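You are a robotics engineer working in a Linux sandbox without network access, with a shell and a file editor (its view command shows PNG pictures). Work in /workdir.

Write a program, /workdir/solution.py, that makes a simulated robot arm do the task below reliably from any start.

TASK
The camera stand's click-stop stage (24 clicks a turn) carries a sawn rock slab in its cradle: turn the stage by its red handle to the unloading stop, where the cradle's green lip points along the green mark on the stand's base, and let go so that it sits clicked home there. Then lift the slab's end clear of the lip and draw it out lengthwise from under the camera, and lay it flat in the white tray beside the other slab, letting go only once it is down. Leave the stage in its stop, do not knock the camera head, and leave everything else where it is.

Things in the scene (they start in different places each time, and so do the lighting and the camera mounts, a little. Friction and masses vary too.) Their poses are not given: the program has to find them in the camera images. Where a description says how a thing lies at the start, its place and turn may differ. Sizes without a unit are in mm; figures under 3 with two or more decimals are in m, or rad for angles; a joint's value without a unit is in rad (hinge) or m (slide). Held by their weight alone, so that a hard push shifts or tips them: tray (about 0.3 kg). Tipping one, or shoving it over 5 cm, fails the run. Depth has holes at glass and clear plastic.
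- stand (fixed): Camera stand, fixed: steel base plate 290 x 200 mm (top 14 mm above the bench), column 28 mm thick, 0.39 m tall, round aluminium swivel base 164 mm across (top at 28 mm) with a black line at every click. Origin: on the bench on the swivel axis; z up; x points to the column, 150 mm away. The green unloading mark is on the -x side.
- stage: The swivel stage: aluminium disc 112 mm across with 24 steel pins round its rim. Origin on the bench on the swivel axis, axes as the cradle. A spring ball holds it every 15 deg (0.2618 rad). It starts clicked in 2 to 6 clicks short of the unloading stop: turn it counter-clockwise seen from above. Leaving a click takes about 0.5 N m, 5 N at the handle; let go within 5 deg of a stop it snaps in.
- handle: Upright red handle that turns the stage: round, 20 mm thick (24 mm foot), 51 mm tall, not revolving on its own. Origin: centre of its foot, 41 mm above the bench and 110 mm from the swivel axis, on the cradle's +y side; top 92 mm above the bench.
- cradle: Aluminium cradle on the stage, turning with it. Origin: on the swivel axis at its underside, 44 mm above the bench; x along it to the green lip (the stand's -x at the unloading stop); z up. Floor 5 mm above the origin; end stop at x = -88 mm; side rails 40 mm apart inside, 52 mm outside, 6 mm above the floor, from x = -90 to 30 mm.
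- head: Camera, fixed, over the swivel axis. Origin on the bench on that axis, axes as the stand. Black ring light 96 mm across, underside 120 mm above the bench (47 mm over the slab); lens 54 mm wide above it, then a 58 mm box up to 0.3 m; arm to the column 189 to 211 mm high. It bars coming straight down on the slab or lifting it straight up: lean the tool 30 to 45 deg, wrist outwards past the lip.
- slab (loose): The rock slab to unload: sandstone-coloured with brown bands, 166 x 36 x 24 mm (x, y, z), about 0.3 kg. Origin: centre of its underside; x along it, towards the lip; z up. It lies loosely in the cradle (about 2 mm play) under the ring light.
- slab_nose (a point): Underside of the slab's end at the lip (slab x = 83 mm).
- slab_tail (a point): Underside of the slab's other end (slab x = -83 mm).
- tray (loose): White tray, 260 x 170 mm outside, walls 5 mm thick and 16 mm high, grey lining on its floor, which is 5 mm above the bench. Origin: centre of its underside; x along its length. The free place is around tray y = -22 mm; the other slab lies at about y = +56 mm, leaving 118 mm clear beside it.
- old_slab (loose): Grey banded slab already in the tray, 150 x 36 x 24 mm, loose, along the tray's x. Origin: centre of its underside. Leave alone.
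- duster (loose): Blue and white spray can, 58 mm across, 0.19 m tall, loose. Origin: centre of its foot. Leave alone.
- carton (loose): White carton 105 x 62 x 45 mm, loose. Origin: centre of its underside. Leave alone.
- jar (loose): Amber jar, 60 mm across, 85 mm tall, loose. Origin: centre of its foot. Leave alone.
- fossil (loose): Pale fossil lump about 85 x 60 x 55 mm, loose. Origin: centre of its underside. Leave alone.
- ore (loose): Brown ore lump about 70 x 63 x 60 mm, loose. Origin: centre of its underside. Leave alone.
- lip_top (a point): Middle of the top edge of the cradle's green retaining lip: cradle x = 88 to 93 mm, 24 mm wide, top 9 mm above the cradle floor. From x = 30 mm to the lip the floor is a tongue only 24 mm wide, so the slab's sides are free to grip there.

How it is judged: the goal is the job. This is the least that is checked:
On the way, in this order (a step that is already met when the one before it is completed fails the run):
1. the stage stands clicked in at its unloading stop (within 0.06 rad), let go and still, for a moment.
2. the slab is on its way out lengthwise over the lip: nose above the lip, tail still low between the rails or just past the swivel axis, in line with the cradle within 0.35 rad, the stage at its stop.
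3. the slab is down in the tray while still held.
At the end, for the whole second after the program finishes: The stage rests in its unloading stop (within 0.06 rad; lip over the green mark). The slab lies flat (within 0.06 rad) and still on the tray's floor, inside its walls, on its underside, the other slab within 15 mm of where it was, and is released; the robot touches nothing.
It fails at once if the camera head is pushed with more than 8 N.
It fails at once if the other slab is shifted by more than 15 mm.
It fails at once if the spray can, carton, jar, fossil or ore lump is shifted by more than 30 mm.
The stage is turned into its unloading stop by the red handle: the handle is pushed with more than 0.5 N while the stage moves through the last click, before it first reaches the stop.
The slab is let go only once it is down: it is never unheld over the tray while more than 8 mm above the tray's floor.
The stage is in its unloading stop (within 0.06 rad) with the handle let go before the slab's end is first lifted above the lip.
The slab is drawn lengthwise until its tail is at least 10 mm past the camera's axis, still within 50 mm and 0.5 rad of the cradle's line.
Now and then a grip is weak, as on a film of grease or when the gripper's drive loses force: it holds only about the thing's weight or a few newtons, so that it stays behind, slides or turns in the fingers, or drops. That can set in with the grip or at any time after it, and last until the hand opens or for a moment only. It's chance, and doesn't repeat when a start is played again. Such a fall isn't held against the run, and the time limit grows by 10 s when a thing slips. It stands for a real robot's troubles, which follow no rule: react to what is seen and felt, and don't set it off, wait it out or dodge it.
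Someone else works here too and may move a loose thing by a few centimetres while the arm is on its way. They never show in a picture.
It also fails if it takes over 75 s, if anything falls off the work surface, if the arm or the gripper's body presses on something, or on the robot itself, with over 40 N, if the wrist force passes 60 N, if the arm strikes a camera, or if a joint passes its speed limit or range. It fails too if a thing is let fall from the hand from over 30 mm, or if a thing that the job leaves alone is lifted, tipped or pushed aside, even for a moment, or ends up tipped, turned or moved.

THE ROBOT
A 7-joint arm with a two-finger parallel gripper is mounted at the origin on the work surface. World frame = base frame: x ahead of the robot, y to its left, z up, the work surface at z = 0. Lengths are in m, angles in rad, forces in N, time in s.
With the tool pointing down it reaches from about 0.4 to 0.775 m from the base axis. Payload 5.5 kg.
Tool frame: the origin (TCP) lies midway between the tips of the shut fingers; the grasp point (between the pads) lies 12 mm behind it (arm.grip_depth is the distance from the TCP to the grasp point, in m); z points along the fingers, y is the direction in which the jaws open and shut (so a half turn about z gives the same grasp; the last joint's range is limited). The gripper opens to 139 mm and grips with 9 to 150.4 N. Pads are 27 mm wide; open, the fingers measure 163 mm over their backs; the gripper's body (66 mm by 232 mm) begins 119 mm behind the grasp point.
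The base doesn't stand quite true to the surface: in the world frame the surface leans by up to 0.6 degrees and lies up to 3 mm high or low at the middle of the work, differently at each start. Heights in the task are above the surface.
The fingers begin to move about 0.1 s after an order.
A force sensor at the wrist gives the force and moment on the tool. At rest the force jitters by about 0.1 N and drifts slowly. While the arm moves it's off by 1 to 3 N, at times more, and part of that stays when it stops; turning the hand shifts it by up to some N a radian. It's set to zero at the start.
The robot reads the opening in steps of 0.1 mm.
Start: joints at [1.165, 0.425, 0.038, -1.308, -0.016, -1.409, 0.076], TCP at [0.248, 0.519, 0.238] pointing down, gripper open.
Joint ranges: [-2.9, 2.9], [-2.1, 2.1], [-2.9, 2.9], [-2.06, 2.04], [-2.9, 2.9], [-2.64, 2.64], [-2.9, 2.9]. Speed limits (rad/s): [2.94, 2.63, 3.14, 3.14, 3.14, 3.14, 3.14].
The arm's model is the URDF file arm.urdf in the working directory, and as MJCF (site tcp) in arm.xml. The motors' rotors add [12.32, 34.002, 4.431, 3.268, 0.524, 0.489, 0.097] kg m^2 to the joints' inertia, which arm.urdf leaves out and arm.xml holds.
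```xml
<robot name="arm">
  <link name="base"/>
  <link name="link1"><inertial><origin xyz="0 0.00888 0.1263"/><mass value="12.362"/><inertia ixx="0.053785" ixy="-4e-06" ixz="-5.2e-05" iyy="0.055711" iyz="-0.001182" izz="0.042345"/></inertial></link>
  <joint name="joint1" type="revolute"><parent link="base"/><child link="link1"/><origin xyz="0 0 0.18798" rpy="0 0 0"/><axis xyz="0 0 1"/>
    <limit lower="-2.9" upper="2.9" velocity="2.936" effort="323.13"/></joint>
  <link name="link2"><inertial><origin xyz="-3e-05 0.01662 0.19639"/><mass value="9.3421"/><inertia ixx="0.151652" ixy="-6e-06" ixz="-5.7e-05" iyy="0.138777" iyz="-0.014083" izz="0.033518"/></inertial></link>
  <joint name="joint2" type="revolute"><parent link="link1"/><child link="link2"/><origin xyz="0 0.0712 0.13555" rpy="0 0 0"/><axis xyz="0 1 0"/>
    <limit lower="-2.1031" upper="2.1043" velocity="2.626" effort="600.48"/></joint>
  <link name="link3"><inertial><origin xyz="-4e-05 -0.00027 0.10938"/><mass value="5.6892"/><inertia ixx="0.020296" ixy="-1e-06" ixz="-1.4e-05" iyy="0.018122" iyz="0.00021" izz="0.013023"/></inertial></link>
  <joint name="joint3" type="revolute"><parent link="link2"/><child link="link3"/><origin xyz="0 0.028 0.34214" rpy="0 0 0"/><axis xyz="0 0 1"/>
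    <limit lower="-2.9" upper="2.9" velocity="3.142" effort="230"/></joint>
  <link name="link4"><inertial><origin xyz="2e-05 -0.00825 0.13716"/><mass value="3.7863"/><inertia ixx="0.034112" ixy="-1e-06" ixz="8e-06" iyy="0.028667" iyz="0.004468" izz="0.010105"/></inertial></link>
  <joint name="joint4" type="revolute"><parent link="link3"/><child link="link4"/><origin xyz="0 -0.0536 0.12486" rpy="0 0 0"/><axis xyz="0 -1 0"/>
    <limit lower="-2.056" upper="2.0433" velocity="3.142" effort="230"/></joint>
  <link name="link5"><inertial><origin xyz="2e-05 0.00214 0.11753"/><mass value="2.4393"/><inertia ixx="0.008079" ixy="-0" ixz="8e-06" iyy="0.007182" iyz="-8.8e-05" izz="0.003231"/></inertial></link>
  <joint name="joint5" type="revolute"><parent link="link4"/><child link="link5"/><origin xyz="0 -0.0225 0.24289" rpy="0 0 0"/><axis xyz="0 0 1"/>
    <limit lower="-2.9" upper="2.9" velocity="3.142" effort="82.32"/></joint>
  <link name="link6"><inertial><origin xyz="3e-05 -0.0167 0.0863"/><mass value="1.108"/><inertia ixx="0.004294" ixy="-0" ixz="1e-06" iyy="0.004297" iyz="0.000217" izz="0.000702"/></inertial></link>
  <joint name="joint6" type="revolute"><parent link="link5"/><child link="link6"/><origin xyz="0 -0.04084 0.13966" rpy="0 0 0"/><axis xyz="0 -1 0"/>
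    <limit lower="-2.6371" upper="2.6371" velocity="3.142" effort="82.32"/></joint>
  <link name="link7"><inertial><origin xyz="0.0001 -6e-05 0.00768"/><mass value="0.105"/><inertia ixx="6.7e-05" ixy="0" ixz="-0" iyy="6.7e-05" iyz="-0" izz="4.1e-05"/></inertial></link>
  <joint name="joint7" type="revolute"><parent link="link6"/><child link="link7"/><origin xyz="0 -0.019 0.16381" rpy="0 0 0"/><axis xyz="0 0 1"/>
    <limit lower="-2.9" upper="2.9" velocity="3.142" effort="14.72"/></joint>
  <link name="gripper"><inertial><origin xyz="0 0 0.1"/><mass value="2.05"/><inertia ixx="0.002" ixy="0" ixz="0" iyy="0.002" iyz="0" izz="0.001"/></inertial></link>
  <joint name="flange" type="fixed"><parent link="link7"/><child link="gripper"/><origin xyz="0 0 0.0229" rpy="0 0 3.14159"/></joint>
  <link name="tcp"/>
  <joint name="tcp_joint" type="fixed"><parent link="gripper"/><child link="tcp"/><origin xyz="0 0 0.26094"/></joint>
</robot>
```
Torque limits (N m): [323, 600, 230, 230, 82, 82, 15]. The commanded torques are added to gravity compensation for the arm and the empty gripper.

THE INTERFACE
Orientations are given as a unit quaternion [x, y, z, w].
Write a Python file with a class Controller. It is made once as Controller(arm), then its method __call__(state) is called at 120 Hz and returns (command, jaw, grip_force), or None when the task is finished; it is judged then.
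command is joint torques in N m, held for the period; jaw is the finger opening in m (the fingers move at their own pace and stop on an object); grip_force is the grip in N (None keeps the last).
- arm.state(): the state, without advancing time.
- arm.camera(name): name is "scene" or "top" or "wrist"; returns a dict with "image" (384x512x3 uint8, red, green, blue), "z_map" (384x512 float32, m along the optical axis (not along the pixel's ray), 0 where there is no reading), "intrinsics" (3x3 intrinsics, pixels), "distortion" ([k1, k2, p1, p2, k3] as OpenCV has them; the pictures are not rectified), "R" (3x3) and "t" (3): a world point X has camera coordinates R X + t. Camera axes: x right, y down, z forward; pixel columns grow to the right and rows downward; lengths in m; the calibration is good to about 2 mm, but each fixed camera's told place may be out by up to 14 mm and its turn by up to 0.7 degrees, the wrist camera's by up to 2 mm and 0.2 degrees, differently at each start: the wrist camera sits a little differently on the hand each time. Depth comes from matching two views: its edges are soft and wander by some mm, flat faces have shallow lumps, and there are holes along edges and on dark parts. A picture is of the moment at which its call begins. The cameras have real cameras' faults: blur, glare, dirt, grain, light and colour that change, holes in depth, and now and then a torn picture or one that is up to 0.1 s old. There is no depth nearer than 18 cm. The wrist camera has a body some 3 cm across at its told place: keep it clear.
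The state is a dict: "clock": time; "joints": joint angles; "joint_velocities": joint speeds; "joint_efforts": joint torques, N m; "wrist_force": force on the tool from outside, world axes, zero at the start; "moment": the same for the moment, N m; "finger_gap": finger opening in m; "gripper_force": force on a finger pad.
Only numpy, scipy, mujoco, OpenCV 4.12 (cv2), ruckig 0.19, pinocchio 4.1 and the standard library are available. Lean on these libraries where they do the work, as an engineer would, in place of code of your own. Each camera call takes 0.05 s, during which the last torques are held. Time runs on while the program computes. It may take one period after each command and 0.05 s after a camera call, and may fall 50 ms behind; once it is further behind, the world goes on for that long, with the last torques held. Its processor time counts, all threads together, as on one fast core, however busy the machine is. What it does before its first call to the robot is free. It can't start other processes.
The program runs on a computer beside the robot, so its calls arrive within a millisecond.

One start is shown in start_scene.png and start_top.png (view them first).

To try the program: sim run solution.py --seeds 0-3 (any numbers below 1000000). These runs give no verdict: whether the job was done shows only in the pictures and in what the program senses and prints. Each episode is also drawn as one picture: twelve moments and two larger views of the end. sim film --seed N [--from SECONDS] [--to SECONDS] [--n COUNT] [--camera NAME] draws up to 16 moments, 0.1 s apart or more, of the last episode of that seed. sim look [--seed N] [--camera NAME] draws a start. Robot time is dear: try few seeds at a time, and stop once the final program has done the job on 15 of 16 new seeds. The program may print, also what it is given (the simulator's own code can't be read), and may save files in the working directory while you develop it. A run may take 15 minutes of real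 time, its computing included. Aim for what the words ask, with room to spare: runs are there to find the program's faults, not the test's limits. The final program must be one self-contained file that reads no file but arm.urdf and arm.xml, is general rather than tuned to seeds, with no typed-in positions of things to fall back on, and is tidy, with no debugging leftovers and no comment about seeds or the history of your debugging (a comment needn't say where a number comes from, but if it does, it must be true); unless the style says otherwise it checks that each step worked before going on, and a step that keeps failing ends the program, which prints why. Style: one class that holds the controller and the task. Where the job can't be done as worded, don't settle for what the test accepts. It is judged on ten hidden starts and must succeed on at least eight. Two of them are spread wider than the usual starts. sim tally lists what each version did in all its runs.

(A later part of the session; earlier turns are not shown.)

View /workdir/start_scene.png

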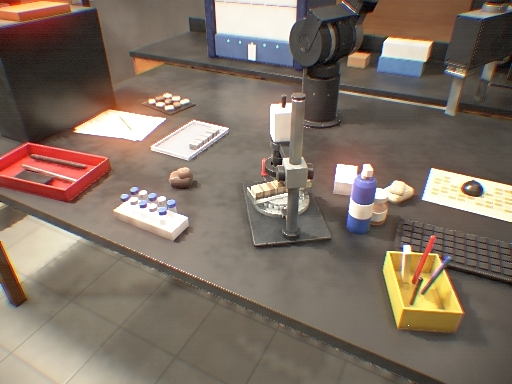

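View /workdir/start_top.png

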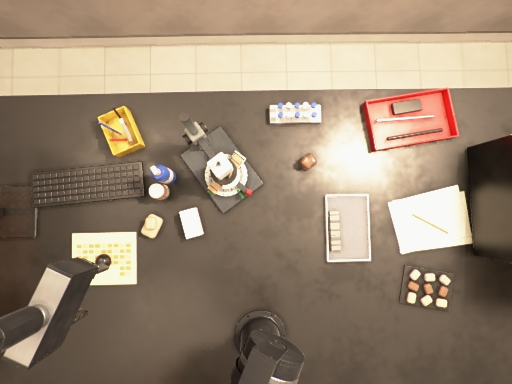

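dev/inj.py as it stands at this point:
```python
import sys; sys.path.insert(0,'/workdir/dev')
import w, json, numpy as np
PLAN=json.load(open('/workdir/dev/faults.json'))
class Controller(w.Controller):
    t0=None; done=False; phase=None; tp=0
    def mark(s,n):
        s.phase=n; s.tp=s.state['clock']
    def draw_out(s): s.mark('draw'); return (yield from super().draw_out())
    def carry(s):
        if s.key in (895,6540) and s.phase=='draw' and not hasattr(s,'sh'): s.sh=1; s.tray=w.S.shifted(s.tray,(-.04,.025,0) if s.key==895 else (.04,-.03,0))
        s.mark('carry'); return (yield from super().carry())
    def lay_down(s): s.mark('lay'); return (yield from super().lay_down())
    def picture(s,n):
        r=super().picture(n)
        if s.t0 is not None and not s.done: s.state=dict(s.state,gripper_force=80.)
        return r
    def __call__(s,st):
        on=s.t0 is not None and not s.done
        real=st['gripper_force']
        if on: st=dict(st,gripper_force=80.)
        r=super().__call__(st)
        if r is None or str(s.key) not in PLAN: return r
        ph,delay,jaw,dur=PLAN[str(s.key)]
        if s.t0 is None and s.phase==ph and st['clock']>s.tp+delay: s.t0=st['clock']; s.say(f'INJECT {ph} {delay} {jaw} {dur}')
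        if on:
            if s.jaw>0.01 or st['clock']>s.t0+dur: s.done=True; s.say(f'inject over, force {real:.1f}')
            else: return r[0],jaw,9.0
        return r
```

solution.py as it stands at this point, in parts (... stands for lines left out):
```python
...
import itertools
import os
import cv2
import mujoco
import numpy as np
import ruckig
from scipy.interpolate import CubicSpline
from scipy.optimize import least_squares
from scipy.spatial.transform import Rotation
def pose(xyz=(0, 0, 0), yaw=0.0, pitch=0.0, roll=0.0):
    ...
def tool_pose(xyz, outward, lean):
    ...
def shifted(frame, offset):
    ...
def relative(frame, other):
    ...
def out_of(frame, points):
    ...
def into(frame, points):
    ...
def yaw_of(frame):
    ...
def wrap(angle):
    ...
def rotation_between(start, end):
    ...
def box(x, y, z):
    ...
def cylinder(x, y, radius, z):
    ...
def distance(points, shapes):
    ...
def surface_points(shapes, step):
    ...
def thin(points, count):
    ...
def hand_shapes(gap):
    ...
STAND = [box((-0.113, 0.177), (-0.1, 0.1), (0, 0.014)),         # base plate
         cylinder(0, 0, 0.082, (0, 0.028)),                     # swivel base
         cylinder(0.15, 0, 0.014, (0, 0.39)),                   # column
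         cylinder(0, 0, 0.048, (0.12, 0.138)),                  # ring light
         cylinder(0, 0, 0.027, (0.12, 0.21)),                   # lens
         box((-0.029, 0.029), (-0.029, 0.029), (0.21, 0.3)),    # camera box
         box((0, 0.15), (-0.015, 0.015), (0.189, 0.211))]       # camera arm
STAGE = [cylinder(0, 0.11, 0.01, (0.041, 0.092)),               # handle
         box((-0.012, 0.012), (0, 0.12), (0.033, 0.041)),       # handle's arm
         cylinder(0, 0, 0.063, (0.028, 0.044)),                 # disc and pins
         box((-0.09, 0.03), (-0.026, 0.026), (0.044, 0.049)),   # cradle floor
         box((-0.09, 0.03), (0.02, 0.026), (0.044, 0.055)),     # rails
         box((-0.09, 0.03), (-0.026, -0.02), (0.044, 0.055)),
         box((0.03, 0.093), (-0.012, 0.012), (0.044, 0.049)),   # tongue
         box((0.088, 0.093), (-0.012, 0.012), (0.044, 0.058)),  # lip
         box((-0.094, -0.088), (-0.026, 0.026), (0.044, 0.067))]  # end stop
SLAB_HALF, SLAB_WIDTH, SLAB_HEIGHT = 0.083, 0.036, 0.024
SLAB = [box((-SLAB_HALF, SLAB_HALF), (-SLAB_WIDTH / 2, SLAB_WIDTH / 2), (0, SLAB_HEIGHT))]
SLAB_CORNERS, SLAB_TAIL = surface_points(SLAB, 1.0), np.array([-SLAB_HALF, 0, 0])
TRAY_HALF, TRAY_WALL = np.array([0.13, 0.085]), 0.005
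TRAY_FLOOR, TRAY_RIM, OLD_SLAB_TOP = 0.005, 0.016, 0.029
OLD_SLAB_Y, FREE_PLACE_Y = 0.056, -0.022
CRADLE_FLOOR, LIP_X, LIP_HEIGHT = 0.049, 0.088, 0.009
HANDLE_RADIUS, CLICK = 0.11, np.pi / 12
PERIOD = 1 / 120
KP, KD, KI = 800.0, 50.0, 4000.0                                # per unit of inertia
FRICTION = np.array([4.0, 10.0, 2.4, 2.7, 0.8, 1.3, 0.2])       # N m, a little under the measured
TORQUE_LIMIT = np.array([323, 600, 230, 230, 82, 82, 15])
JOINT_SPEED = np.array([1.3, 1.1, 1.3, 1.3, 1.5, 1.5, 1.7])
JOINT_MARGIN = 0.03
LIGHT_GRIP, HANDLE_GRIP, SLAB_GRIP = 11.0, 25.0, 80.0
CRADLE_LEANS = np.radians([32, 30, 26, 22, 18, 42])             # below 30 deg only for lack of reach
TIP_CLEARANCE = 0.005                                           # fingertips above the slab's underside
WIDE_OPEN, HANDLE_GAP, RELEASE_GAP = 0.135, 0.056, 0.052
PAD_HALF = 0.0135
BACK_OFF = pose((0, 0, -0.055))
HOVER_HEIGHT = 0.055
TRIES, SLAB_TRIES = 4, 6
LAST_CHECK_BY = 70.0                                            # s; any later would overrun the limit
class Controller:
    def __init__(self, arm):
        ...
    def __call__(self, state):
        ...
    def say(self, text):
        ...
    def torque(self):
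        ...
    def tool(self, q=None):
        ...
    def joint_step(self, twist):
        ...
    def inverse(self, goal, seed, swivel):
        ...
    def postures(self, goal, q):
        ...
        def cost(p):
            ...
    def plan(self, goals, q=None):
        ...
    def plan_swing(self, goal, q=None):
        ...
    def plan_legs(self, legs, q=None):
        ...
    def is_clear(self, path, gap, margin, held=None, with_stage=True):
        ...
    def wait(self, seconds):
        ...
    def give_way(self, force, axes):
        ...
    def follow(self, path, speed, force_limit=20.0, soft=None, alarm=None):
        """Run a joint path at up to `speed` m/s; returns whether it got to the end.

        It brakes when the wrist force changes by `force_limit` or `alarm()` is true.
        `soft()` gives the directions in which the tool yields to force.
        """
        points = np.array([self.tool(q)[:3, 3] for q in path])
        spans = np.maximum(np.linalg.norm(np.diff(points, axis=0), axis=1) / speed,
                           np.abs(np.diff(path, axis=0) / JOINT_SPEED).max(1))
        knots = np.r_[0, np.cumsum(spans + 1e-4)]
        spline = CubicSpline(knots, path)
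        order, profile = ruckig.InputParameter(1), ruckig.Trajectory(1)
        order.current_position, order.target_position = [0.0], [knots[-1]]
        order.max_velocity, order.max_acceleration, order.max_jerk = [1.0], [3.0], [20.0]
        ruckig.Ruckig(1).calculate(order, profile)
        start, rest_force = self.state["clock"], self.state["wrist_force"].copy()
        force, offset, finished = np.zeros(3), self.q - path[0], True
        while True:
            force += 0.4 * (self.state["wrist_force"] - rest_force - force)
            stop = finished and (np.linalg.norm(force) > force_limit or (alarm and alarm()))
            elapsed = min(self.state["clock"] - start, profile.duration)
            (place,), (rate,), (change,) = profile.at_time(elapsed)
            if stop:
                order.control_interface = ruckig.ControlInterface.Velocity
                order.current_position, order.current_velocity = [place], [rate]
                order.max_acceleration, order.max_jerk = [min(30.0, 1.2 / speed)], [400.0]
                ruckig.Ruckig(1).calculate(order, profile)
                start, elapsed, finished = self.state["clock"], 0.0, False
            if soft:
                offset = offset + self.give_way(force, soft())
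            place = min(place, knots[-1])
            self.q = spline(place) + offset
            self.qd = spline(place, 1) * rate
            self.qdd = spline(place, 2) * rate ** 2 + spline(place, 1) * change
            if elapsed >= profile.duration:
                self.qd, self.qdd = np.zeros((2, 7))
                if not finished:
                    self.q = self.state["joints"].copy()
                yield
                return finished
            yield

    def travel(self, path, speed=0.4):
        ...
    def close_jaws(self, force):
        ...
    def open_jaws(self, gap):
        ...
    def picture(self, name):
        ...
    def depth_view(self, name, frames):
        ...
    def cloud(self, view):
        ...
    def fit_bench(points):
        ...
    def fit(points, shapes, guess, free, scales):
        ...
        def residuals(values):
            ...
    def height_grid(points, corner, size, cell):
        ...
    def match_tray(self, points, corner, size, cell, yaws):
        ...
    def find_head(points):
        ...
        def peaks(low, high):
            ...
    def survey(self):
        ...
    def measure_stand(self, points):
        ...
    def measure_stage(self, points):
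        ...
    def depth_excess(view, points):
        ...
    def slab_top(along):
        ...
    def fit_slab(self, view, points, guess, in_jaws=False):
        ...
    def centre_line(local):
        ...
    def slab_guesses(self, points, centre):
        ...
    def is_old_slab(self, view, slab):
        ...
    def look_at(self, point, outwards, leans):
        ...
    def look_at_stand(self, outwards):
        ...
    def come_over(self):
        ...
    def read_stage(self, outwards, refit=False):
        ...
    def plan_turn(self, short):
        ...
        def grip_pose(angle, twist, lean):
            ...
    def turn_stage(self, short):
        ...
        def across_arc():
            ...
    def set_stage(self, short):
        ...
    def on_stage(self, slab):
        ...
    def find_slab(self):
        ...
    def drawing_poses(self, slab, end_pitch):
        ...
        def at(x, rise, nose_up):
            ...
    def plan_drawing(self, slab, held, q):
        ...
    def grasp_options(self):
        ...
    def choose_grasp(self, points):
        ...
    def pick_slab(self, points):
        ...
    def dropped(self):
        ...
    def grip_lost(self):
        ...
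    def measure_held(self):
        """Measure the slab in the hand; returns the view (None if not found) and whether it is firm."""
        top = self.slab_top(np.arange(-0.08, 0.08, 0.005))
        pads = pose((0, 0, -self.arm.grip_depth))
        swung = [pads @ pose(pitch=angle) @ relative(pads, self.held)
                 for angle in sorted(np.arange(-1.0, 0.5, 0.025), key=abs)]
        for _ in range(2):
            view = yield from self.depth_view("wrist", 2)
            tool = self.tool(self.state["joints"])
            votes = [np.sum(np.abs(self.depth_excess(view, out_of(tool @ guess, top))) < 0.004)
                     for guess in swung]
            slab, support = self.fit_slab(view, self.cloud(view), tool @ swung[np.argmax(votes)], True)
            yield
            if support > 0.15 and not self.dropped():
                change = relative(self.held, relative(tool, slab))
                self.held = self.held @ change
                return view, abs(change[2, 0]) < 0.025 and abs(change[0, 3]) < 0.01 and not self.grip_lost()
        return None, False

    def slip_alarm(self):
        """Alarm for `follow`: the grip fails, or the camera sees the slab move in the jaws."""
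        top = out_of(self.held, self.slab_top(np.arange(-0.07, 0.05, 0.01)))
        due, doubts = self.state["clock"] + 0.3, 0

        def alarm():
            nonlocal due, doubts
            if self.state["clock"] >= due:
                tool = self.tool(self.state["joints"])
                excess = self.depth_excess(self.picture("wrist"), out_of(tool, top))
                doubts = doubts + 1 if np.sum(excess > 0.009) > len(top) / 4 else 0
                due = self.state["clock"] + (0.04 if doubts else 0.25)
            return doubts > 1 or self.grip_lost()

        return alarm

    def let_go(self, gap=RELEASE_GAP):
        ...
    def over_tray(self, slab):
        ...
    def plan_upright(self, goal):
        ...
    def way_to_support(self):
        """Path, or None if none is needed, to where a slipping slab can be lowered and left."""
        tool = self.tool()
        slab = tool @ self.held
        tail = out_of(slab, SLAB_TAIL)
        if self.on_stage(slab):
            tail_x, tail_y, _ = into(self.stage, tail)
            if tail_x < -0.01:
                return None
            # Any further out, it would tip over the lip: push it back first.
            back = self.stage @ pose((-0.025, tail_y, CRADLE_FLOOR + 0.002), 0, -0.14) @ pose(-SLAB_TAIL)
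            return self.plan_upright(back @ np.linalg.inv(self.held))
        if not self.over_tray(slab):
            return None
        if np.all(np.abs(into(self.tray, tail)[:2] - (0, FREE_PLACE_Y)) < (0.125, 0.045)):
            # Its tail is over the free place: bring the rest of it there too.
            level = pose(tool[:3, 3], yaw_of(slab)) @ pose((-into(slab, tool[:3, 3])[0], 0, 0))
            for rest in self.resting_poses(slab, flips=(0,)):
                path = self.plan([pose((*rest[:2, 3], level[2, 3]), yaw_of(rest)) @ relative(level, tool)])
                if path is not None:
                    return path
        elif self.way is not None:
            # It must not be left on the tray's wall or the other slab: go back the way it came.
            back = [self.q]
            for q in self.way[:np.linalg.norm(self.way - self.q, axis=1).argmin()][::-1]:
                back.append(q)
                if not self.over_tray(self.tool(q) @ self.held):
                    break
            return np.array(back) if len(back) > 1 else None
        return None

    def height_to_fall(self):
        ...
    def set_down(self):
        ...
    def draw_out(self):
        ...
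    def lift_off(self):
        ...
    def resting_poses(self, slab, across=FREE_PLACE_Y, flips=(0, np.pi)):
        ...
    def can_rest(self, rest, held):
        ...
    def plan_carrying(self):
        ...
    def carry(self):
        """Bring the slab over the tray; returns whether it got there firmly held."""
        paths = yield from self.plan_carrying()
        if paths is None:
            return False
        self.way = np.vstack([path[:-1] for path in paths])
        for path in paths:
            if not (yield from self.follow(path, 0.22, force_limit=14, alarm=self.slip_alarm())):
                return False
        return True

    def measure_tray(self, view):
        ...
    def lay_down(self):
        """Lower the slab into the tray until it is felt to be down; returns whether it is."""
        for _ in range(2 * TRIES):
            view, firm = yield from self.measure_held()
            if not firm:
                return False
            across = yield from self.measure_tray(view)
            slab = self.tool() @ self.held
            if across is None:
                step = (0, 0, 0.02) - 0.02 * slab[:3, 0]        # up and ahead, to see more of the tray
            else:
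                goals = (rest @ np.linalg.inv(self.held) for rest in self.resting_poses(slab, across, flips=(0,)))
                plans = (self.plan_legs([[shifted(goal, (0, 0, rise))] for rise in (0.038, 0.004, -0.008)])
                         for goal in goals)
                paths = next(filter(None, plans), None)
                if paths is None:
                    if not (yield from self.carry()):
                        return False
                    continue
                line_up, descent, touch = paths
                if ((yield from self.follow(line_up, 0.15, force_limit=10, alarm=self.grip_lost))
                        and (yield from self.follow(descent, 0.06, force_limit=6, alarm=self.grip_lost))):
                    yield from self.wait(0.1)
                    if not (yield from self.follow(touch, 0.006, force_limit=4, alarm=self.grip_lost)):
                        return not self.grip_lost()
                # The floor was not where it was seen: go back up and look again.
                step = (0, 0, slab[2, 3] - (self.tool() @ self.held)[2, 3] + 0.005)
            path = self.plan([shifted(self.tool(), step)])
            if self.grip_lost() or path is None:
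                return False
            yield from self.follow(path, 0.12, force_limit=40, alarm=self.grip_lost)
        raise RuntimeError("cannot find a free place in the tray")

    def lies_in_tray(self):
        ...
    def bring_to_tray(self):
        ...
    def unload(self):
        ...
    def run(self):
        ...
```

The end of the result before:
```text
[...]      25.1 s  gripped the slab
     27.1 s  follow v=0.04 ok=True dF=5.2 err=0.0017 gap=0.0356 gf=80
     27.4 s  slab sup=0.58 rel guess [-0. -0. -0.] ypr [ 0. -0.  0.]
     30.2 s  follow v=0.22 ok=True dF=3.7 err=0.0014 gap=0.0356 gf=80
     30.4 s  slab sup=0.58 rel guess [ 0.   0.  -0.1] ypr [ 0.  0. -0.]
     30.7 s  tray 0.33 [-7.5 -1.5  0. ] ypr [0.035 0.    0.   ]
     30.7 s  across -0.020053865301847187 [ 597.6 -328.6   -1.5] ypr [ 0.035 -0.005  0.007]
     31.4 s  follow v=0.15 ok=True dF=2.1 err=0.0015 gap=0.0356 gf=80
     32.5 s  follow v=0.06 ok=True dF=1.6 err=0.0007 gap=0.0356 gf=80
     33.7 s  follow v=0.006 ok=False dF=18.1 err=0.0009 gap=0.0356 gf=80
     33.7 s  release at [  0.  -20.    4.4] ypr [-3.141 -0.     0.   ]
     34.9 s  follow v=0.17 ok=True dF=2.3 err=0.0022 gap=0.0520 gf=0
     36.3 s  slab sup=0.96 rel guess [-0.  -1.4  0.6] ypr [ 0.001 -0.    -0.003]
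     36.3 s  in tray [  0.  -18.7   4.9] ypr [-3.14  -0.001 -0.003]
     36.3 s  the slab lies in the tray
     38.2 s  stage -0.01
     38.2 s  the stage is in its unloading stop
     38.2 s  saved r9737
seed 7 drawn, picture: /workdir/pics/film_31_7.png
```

```bash
cd /workdir; sim film --seed 5 --from 21.5 --to 27.5 --n 12 --camera wrist; sim film --seed 7 --from 18.5 --to 28 --n 8 --camera scene; ls -t pics | head -3
```

```text
picture: /workdir/pics/part_1_5.png
picture: /workdir/pics/part_2_7.png
part_2_7.png
part_1_5.png
film_32_5.png
```

View /workdir/pics/part_1_5.png

View /workdir/pics/film_31_7.png

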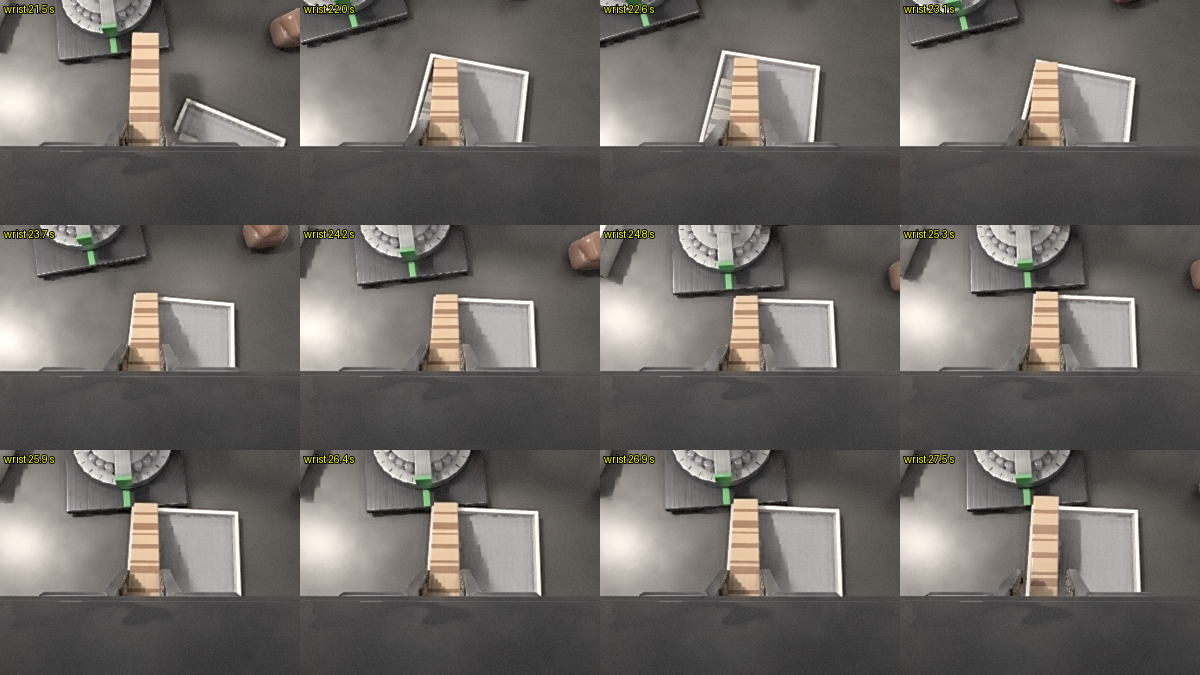

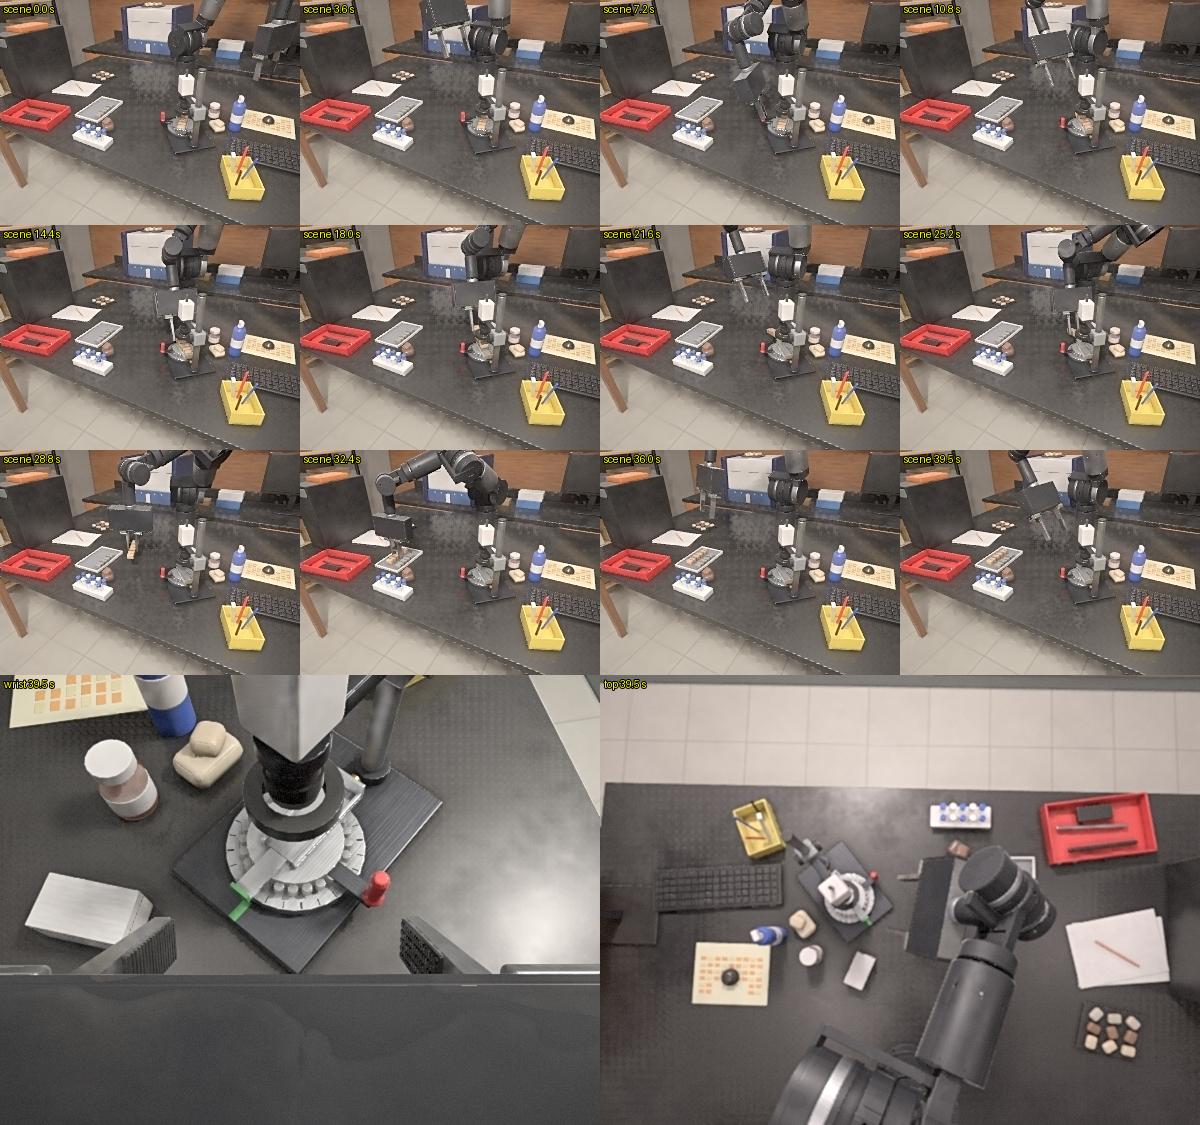

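```bash
cd /workdir; python - <<'E'
s=open('solution.py').read()
def rep(a,b):
    global s
    assert s.count(a)==1,a
    s=s.replace(a,b)
rep('''        if np.all(np.abs(into(self.tray, tail)[:2] - (0, FREE_PLACE_Y)) < (0.125, 0.045)):
            # Its tail is over the free place: bring the rest of it there too.
''','''        x, y, z = into(self.tray, tail)
        if abs(x) < TRAY_HALF[0] and abs(y) < (TRAY_HALF[1] if z < TRAY_RIM - 0.003 else 0.07):
            # Its tail is inside the walls and would hook them on the way back: go on to the free place.
''')
rep("[min(30.0, 1.2 / speed)], [400.0]","[1.5 / speed], [40.0 / speed]")
rep('''        due, doubts = self.state["clock"] + 0.3, 0

        def alarm():
            nonlocal due, doubts
            if self.state["clock"] >= due:
                tool = self.tool(self.state["joints"])
                excess = self.depth_excess(self.picture("wrist"), out_of(tool, top))
                doubts = doubts + 1 if np.sum(excess > 0.009) > len(top) / 4 else 0
                due = self.state["clock"] + (0.04 if doubts else 0.25)
            return doubts > 1 or self.grip_lost()
''','''        due = self.state["clock"] + 0.3

        def alarm():
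            nonlocal due
            moved = False
            if self.state["clock"] >= due:
                expected = out_of(self.tool(self.state["joints"]), top)
                moved = np.sum(self.depth_excess(self.picture("wrist"), expected) > 0.008) > len(top) / 4
                due = self.state["clock"] + 0.07
            return moved or self.grip_lost()
''')
rep('''        paths = yield from self.plan_carrying()
        if paths is None:
            return False
        self.way = np.vstack([path[:-1] for path in paths])
        for path in paths:
            if not (yield from self.follow(path, 0.22, force_limit=14, alarm=self.slip_alarm())):
                return False
        return True
''','''        for _ in range(2):
            paths = yield from self.plan_carrying()
            if paths is None:
                return False
            self.way = np.vstack([path[:-1] for path in paths])
            for path in paths:
                if not (yield from self.follow(path, 0.17, force_limit=14, alarm=self.slip_alarm())):
                    break
            else:
                return True
            # A false alarm leaves the slab as it was.
            if self.grip_lost() or not (yield from self.measure_held())[1]:
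                break
        return False
''')
rep("self.follow(touch, 0.006,","self.follow(touch, 0.005,")
open('solution.py','w').write(s)
t=open('dev/inj.py').read()
t=t.replace("s.key in (895,6540)","s.key in ()")
open('dev/inj.py','w').write(t)
E
echo '{"3226":["carry",1.15,0.0,99],"1550":["carry",0.6,0.0,0.25],"2409":["lay",0.1,0.0,99]}' > dev/faults.json
for s in 5 8 10; do sim run dev/inj.py --seeds $s > o$s.log & done; wait; cat o5.log o8.log o10.log | awk '/^seed/||/peaks/||/turning/{print;if(/^seed/)p=0;next} /grip/{p=1} p'
```

```text
seed 5: ran (45.46 s, 0.68 s of it while the program computed)
  peaks (forces smoothed over 0.04 s; joint_speed as a share of its limit): {'wrist_N': 18.58, 'joint_speed': 0.55}
      4.8 s  turning the stage by 6.0 clicks
     17.8 s  did not get a grip on the slab
     19.0 s  slab sup=0.39 rel guess [ 1.  -1.   0.8] ypr [-0.006  0.003  0.004]
     20.4 s  slab sup=0.36 rel guess [-2.   0.1 -0.6] ypr [ 0.008 -0.001 -0.003]
     21.5 s  follow v=0.09 ok=True dF=2.0 err=0.0010 gap=0.0600 gf=0
     22.1 s  closed 0.0356 moved [-0.  0.  0.]
     22.3 s  slab sup=0.28 rel guess [-0.  -0.   1.3] ypr [0.    0.021 0.   ]
     22.3 s  gripped the slab
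     23.2 s  follow v=0.04 ok=True dF=1.7 err=0.0018 gap=0.0356 gf=80
     24.4 s  follow v=0.1 ok=True dF=2.0 err=0.0013 gap=0.0356 gf=80
     24.7 s  slab sup=0.69 rel guess [-0.  0. -0.] ypr [-0.  0. -0.]
     26.1 s  follow v=0.1 ok=True dF=2.3 err=0.0013 gap=0.0356 gf=80
     26.3 s  slab sup=0.92 rel guess [1. 0. 0.] ypr [ 0. -0. -0.]
     27.5 s  INJECT carry 1.15 0.0 99
     27.8 s  follow v=0.17 ok=False dF=5.0 err=0.0018 gap=0.0359 gf=80
     28.1 s  slab sup=0.94 rel guess [-0.  -0.  -0.3] ypr [0.    0.007 0.   ]
     28.1 s  the slab slipped, or its way is barred: putting it down to grip it afresh
     28.4 s  slab sup=0.94 rel guess [ 0. -0.  0.] ypr [ 0.  0. -0.]
     29.7 s  follow v=0.08 ok=True dF=4.1 err=0.0010 gap=0.0359 gf=80
     31.8 s  follow v=0.035 ok=False dF=22.5 err=0.0012 gap=0.0359 gf=80
     32.0 s  release at [-13.4 -22.3 -20.2] ypr [ 3.14  -0.501  0.006]
     32.0 s  inject over, force 9.0
     33.2 s  follow v=0.17 ok=True dF=2.9 err=0.0012 gap=0.0520 gf=0
     35.1 s  slab sup=0.96 rel guess [-3.7  0.9 26.1] ypr [-0.005  0.502 -0.016]
     35.1 s  slab sup=0.96 rel guess [-0.  -0.1 -0.3] ypr [ 0.002 -0.001 -0.013]
     35.2 s  slab sup=0.77 rel guess [-0.1 -0.2 -0.3] ypr [ 0.002 -0.001 -0.013]
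     35.2 s  in tray [  4.2 -22.9   1. ] ypr [ 3.138  0.002 -0.013]
     36.6 s  slab sup=0.66 rel guess [ 2.  -1.9 -1. ] ypr [ 0.005 -0.     0.006]
     37.7 s  follow v=0.09 ok=True dF=1.8 err=0.0011 gap=0.0600 gf=0
     38.3 s  closed 0.0357 moved [-0.   0.   0.3]
     38.6 s  slab sup=0.55 rel guess [ 0.  -0.   0.1] ypr [-0.     0.024 -0.   ]
     38.6 s  gripped the slab
     38.7 s  follow v=0.12 ok=False dF=21.1 err=0.0006 gap=0.0357 gf=80
     38.7 s  the slab slipped, or its way is barred: putting it down to grip it afresh
     39.0 s  slab sup=0.55 rel guess [ 0. -0. -0.] ypr [-0.     0.001  0.   ]
     39.2 s  follow v=0.08 ok=False dF=11.0 err=0.0011 gap=0.0357 gf=80
     39.2 s  release at [  0.9 -21.3   0. ] ypr [ 3.141  0.001 -0.008]
     40.3 s  follow v=0.17 ok=True dF=2.4 err=0.0011 gap=0.0520 gf=0
     41.9 s  slab sup=0.96 rel guess [-0.   0.8  1. ] ypr [-0.007  0.001 -0.007]
     41.9 s  in tray [  0.8 -22.1   1. ] ypr [ 3.134  0.002 -0.015]
     41.9 s  the slab lies in the tray
     44.2 s  stage -0.02
     44.2 s  the stage is in its unloading stop
     44.2 s  saved r3226
seed 5 drawn, picture: /workdir/pics/film_35_5.png
seed 8: ran (33.13 s, 0.52 s of it while the program computed)
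  peaks (forces smoothed over 0.04 s; joint_speed as a share of its limit): {'wrist_N': 15.41, 'joint_speed': 0.54}
      5.1 s  turning the stage by 5.0 clicks
     16.8 s  gripped the slab
     17.6 s  follow v=0.04 ok=True dF=3.2 err=0.0021 gap=0.0356 gf=80
     18.8 s  follow v=0.1 ok=True dF=1.9 err=0.0020 gap=0.0356 gf=80
     19.1 s  slab sup=0.71 rel guess [-0.  -0.  -0.2] ypr [-0.    -0.002  0.   ]
     20.5 s  follow v=0.1 ok=True dF=3.1 err=0.0025 gap=0.0356 gf=80
     20.7 s  slab sup=0.96 rel guess [0. 0. 0.] ypr [ 0.     0.001 -0.   ]
     22.9 s  follow v=0.17 ok=True dF=2.9 err=0.0015 gap=0.0356 gf=80
     23.0 s  INJECT lay 0.1 0.0 99
     23.1 s  slab sup=0.95 rel guess [ 1.   0.  -0.5] ypr [ 0.    -0.001  0.   ]
     23.1 s  the slab slipped, or its way is barred: putting it down to grip it afresh
     23.4 s  slab sup=0.98 rel guess [-2.   0.  -0.6] ypr [-0.     0.006 -0.   ]
     24.1 s  follow v=0.08 ok=True dF=1.3 err=0.0011 gap=0.0359 gf=80
     25.9 s  follow v=0.035 ok=False dF=21.0 err=0.0012 gap=0.0359 gf=80
     26.3 s  follow v=0.025 ok=False dF=15.4 err=0.0005 gap=0.0359 gf=80
     26.6 s  release at [-10.  -22.1 -17.4] ypr [ 3.141 -0.394 -0.   ]
     26.6 s  inject over, force 9.0
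     27.7 s  follow v=0.17 ok=True dF=2.3 err=0.0011 gap=0.0520 gf=0
     29.6 s  slab sup=0.96 rel guess [-3.3 -1.  26.1] ypr [-0.003  0.39  -0.009]
     29.6 s  slab sup=0.96 rel guess [ 0.   0.  -0.3] ypr [ 0.003  0.    -0.009]
     29.6 s  slab sup=0.77 rel guess [ 0.1 -0.2 -0.3] ypr [-0.    -0.    -0.003]
     29.6 s  in tray [  4.3 -21.1   5.4] ypr [ 3.139 -0.004 -0.009]
     29.6 s  the slab lies in the tray
     31.8 s  stage -0.02
     31.8 s  the stage is in its unloading stop
     31.8 s  saved r2409
seed 8 drawn, picture: /workdir/pics/film_33_8.png
seed 10: ran (49.46 s, 0.71 s of it while the program computed)
  peaks (forces smoothed over 0.04 s; joint_speed as a share of its limit): {'wrist_N': 14.87, 'joint_speed': 0.55}
      4.9 s  turning the stage by 2.0 clicks
     16.3 s  did not get a grip on the slab
     17.5 s  slab sup=0.41 rel guess [ 1.  -2.5  0.4] ypr [ 0.006 -0.002  0.007]
     18.8 s  slab sup=0.37 rel guess [-2.  -0.7 -0.2] ypr [-0.003  0.004 -0.008]
     19.9 s  follow v=0.09 ok=True dF=1.9 err=0.0011 gap=0.0600 gf=0
     20.6 s  closed 0.0356 moved [ 0.1  0.8 -0.2]
     20.9 s  slab sup=0.32 rel guess [ 0.  -0.  -0.4] ypr [-0.    -0.005 -0.   ]
     20.9 s  gripped the slab
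     21.8 s  follow v=0.04 ok=True dF=5.7 err=0.0038 gap=0.0356 gf=79
     23.0 s  follow v=0.1 ok=True dF=2.4 err=0.0029 gap=0.0356 gf=79
     23.2 s  slab sup=0.72 rel guess [ 1.  -0.  -0.2] ypr [-0.    -0.003 -0.   ]
     24.6 s  follow v=0.1 ok=True dF=2.1 err=0.0018 gap=0.0356 gf=79
     24.9 s  slab sup=0.95 rel guess [ 1. -0.  0.] ypr [-0.    -0.001 -0.   ]
     25.5 s  INJECT carry 0.6 0.0 0.25
     25.8 s  inject over, force 9.0
     25.8 s  follow v=0.17 ok=False dF=7.5 err=0.0012 gap=0.0355 gf=80
     26.1 s  slab sup=0.98 rel guess [-2.   0.  -0.3] ypr [-0.     0.016 -0.   ]
     26.1 s  the slab slipped, or its way is barred: putting it down to grip it afresh
     26.3 s  slab sup=0.97 rel guess [-0.  0.  0.] ypr [ 0.    -0.001 -0.   ]
     26.7 s  follow v=0.035 ok=False dF=8.1 err=0.0014 gap=0.0355 gf=80
     30.5 s  follow v=0.025 ok=False dF=24.8 err=0.0006 gap=0.0359 gf=11
     30.7 s  release at [-64.3 158.8 -25.9] ypr [-2.861 -0.542  0.001]
     31.9 s  follow v=0.17 ok=True dF=3.0 err=0.0012 gap=0.0520 gf=0
     33.3 s  slab sup=0.76 rel guess [-101.5   25.    60.7] ypr [-0.164  0.513 -0.126]
     33.3 s  slab sup=0.80 rel guess [ 0.1 -0.6 -0.3] ypr [-0.004 -0.001 -0.011]
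     33.4 s  slab sup=0.97 rel guess [-1.  -1.4 -0.3] ypr [-0.002  0.001 -0.01 ]
     33.4 s  in tray [-46.9 166.6   9.3] ypr [-2.855  0.112 -0.01 ]
     34.9 s  slab sup=0.73 rel guess [-2.  -0.5 -0.9] ypr [-0.003 -0.001 -0.016]
     36.1 s  follow v=0.09 ok=True dF=1.7 err=0.0014 gap=0.0600 gf=0
     36.6 s  closed 0.0357 moved [-0.  -0.  -0.2]
     36.9 s  slab sup=0.59 rel guess [-0.   0.  -0.1] ypr [-0.  0.  0.]
     36.9 s  gripped the slab
     37.9 s  follow v=0.12 ok=True dF=2.4 err=0.0018 gap=0.0357 gf=80
     38.1 s  slab sup=0.59 rel guess [-0. -0.  0.] ypr [-0.     0.001  0.   ]
     39.9 s  follow v=0.17 ok=True dF=3.0 err=0.0007 gap=0.0357 gf=80
     40.2 s  slab sup=0.59 rel guess [-0.   0.  -0.1] ypr [-0. -0. -0.]
     40.5 s  tray 0.31 [1.5 1.5 0. ] ypr [-0.07  0.    0.  ]
     40.5 s  across -0.020510110249374082 [ 600.6 -280.2   -1.3] ypr [0.209 0.007 0.006]
     41.1 s  follow v=0.15 ok=True dF=2.2 err=0.0016 gap=0.0357 gf=80
     42.2 s  follow v=0.06 ok=True dF=1.8 err=0.0014 gap=0.0357 gf=80
     43.5 s  follow v=0.005 ok=False dF=10.4 err=0.0009 gap=0.0357 gf=80
     43.5 s  release at [ -0.  -20.5   4.2] ypr [-3.142 -0.    -0.   ]
     44.7 s  follow v=0.17 ok=True dF=3.0 err=0.0025 gap=0.0520 gf=0
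     46.1 s  slab sup=0.96 rel guess [-2.  -2.7  0.6] ypr [ 0.     0.003 -0.006]
     46.1 s  in tray [  2.  -17.8   4.8] ypr [-3.141  0.003 -0.006]
     46.1 s  the slab lies in the tray
     48.2 s  stage -0.01
     48.2 s  the stage is in its unloading stop
     48.2 s  saved r1550
seed 10 drawn, picture: /workdir/pics/film_34_10.png
```

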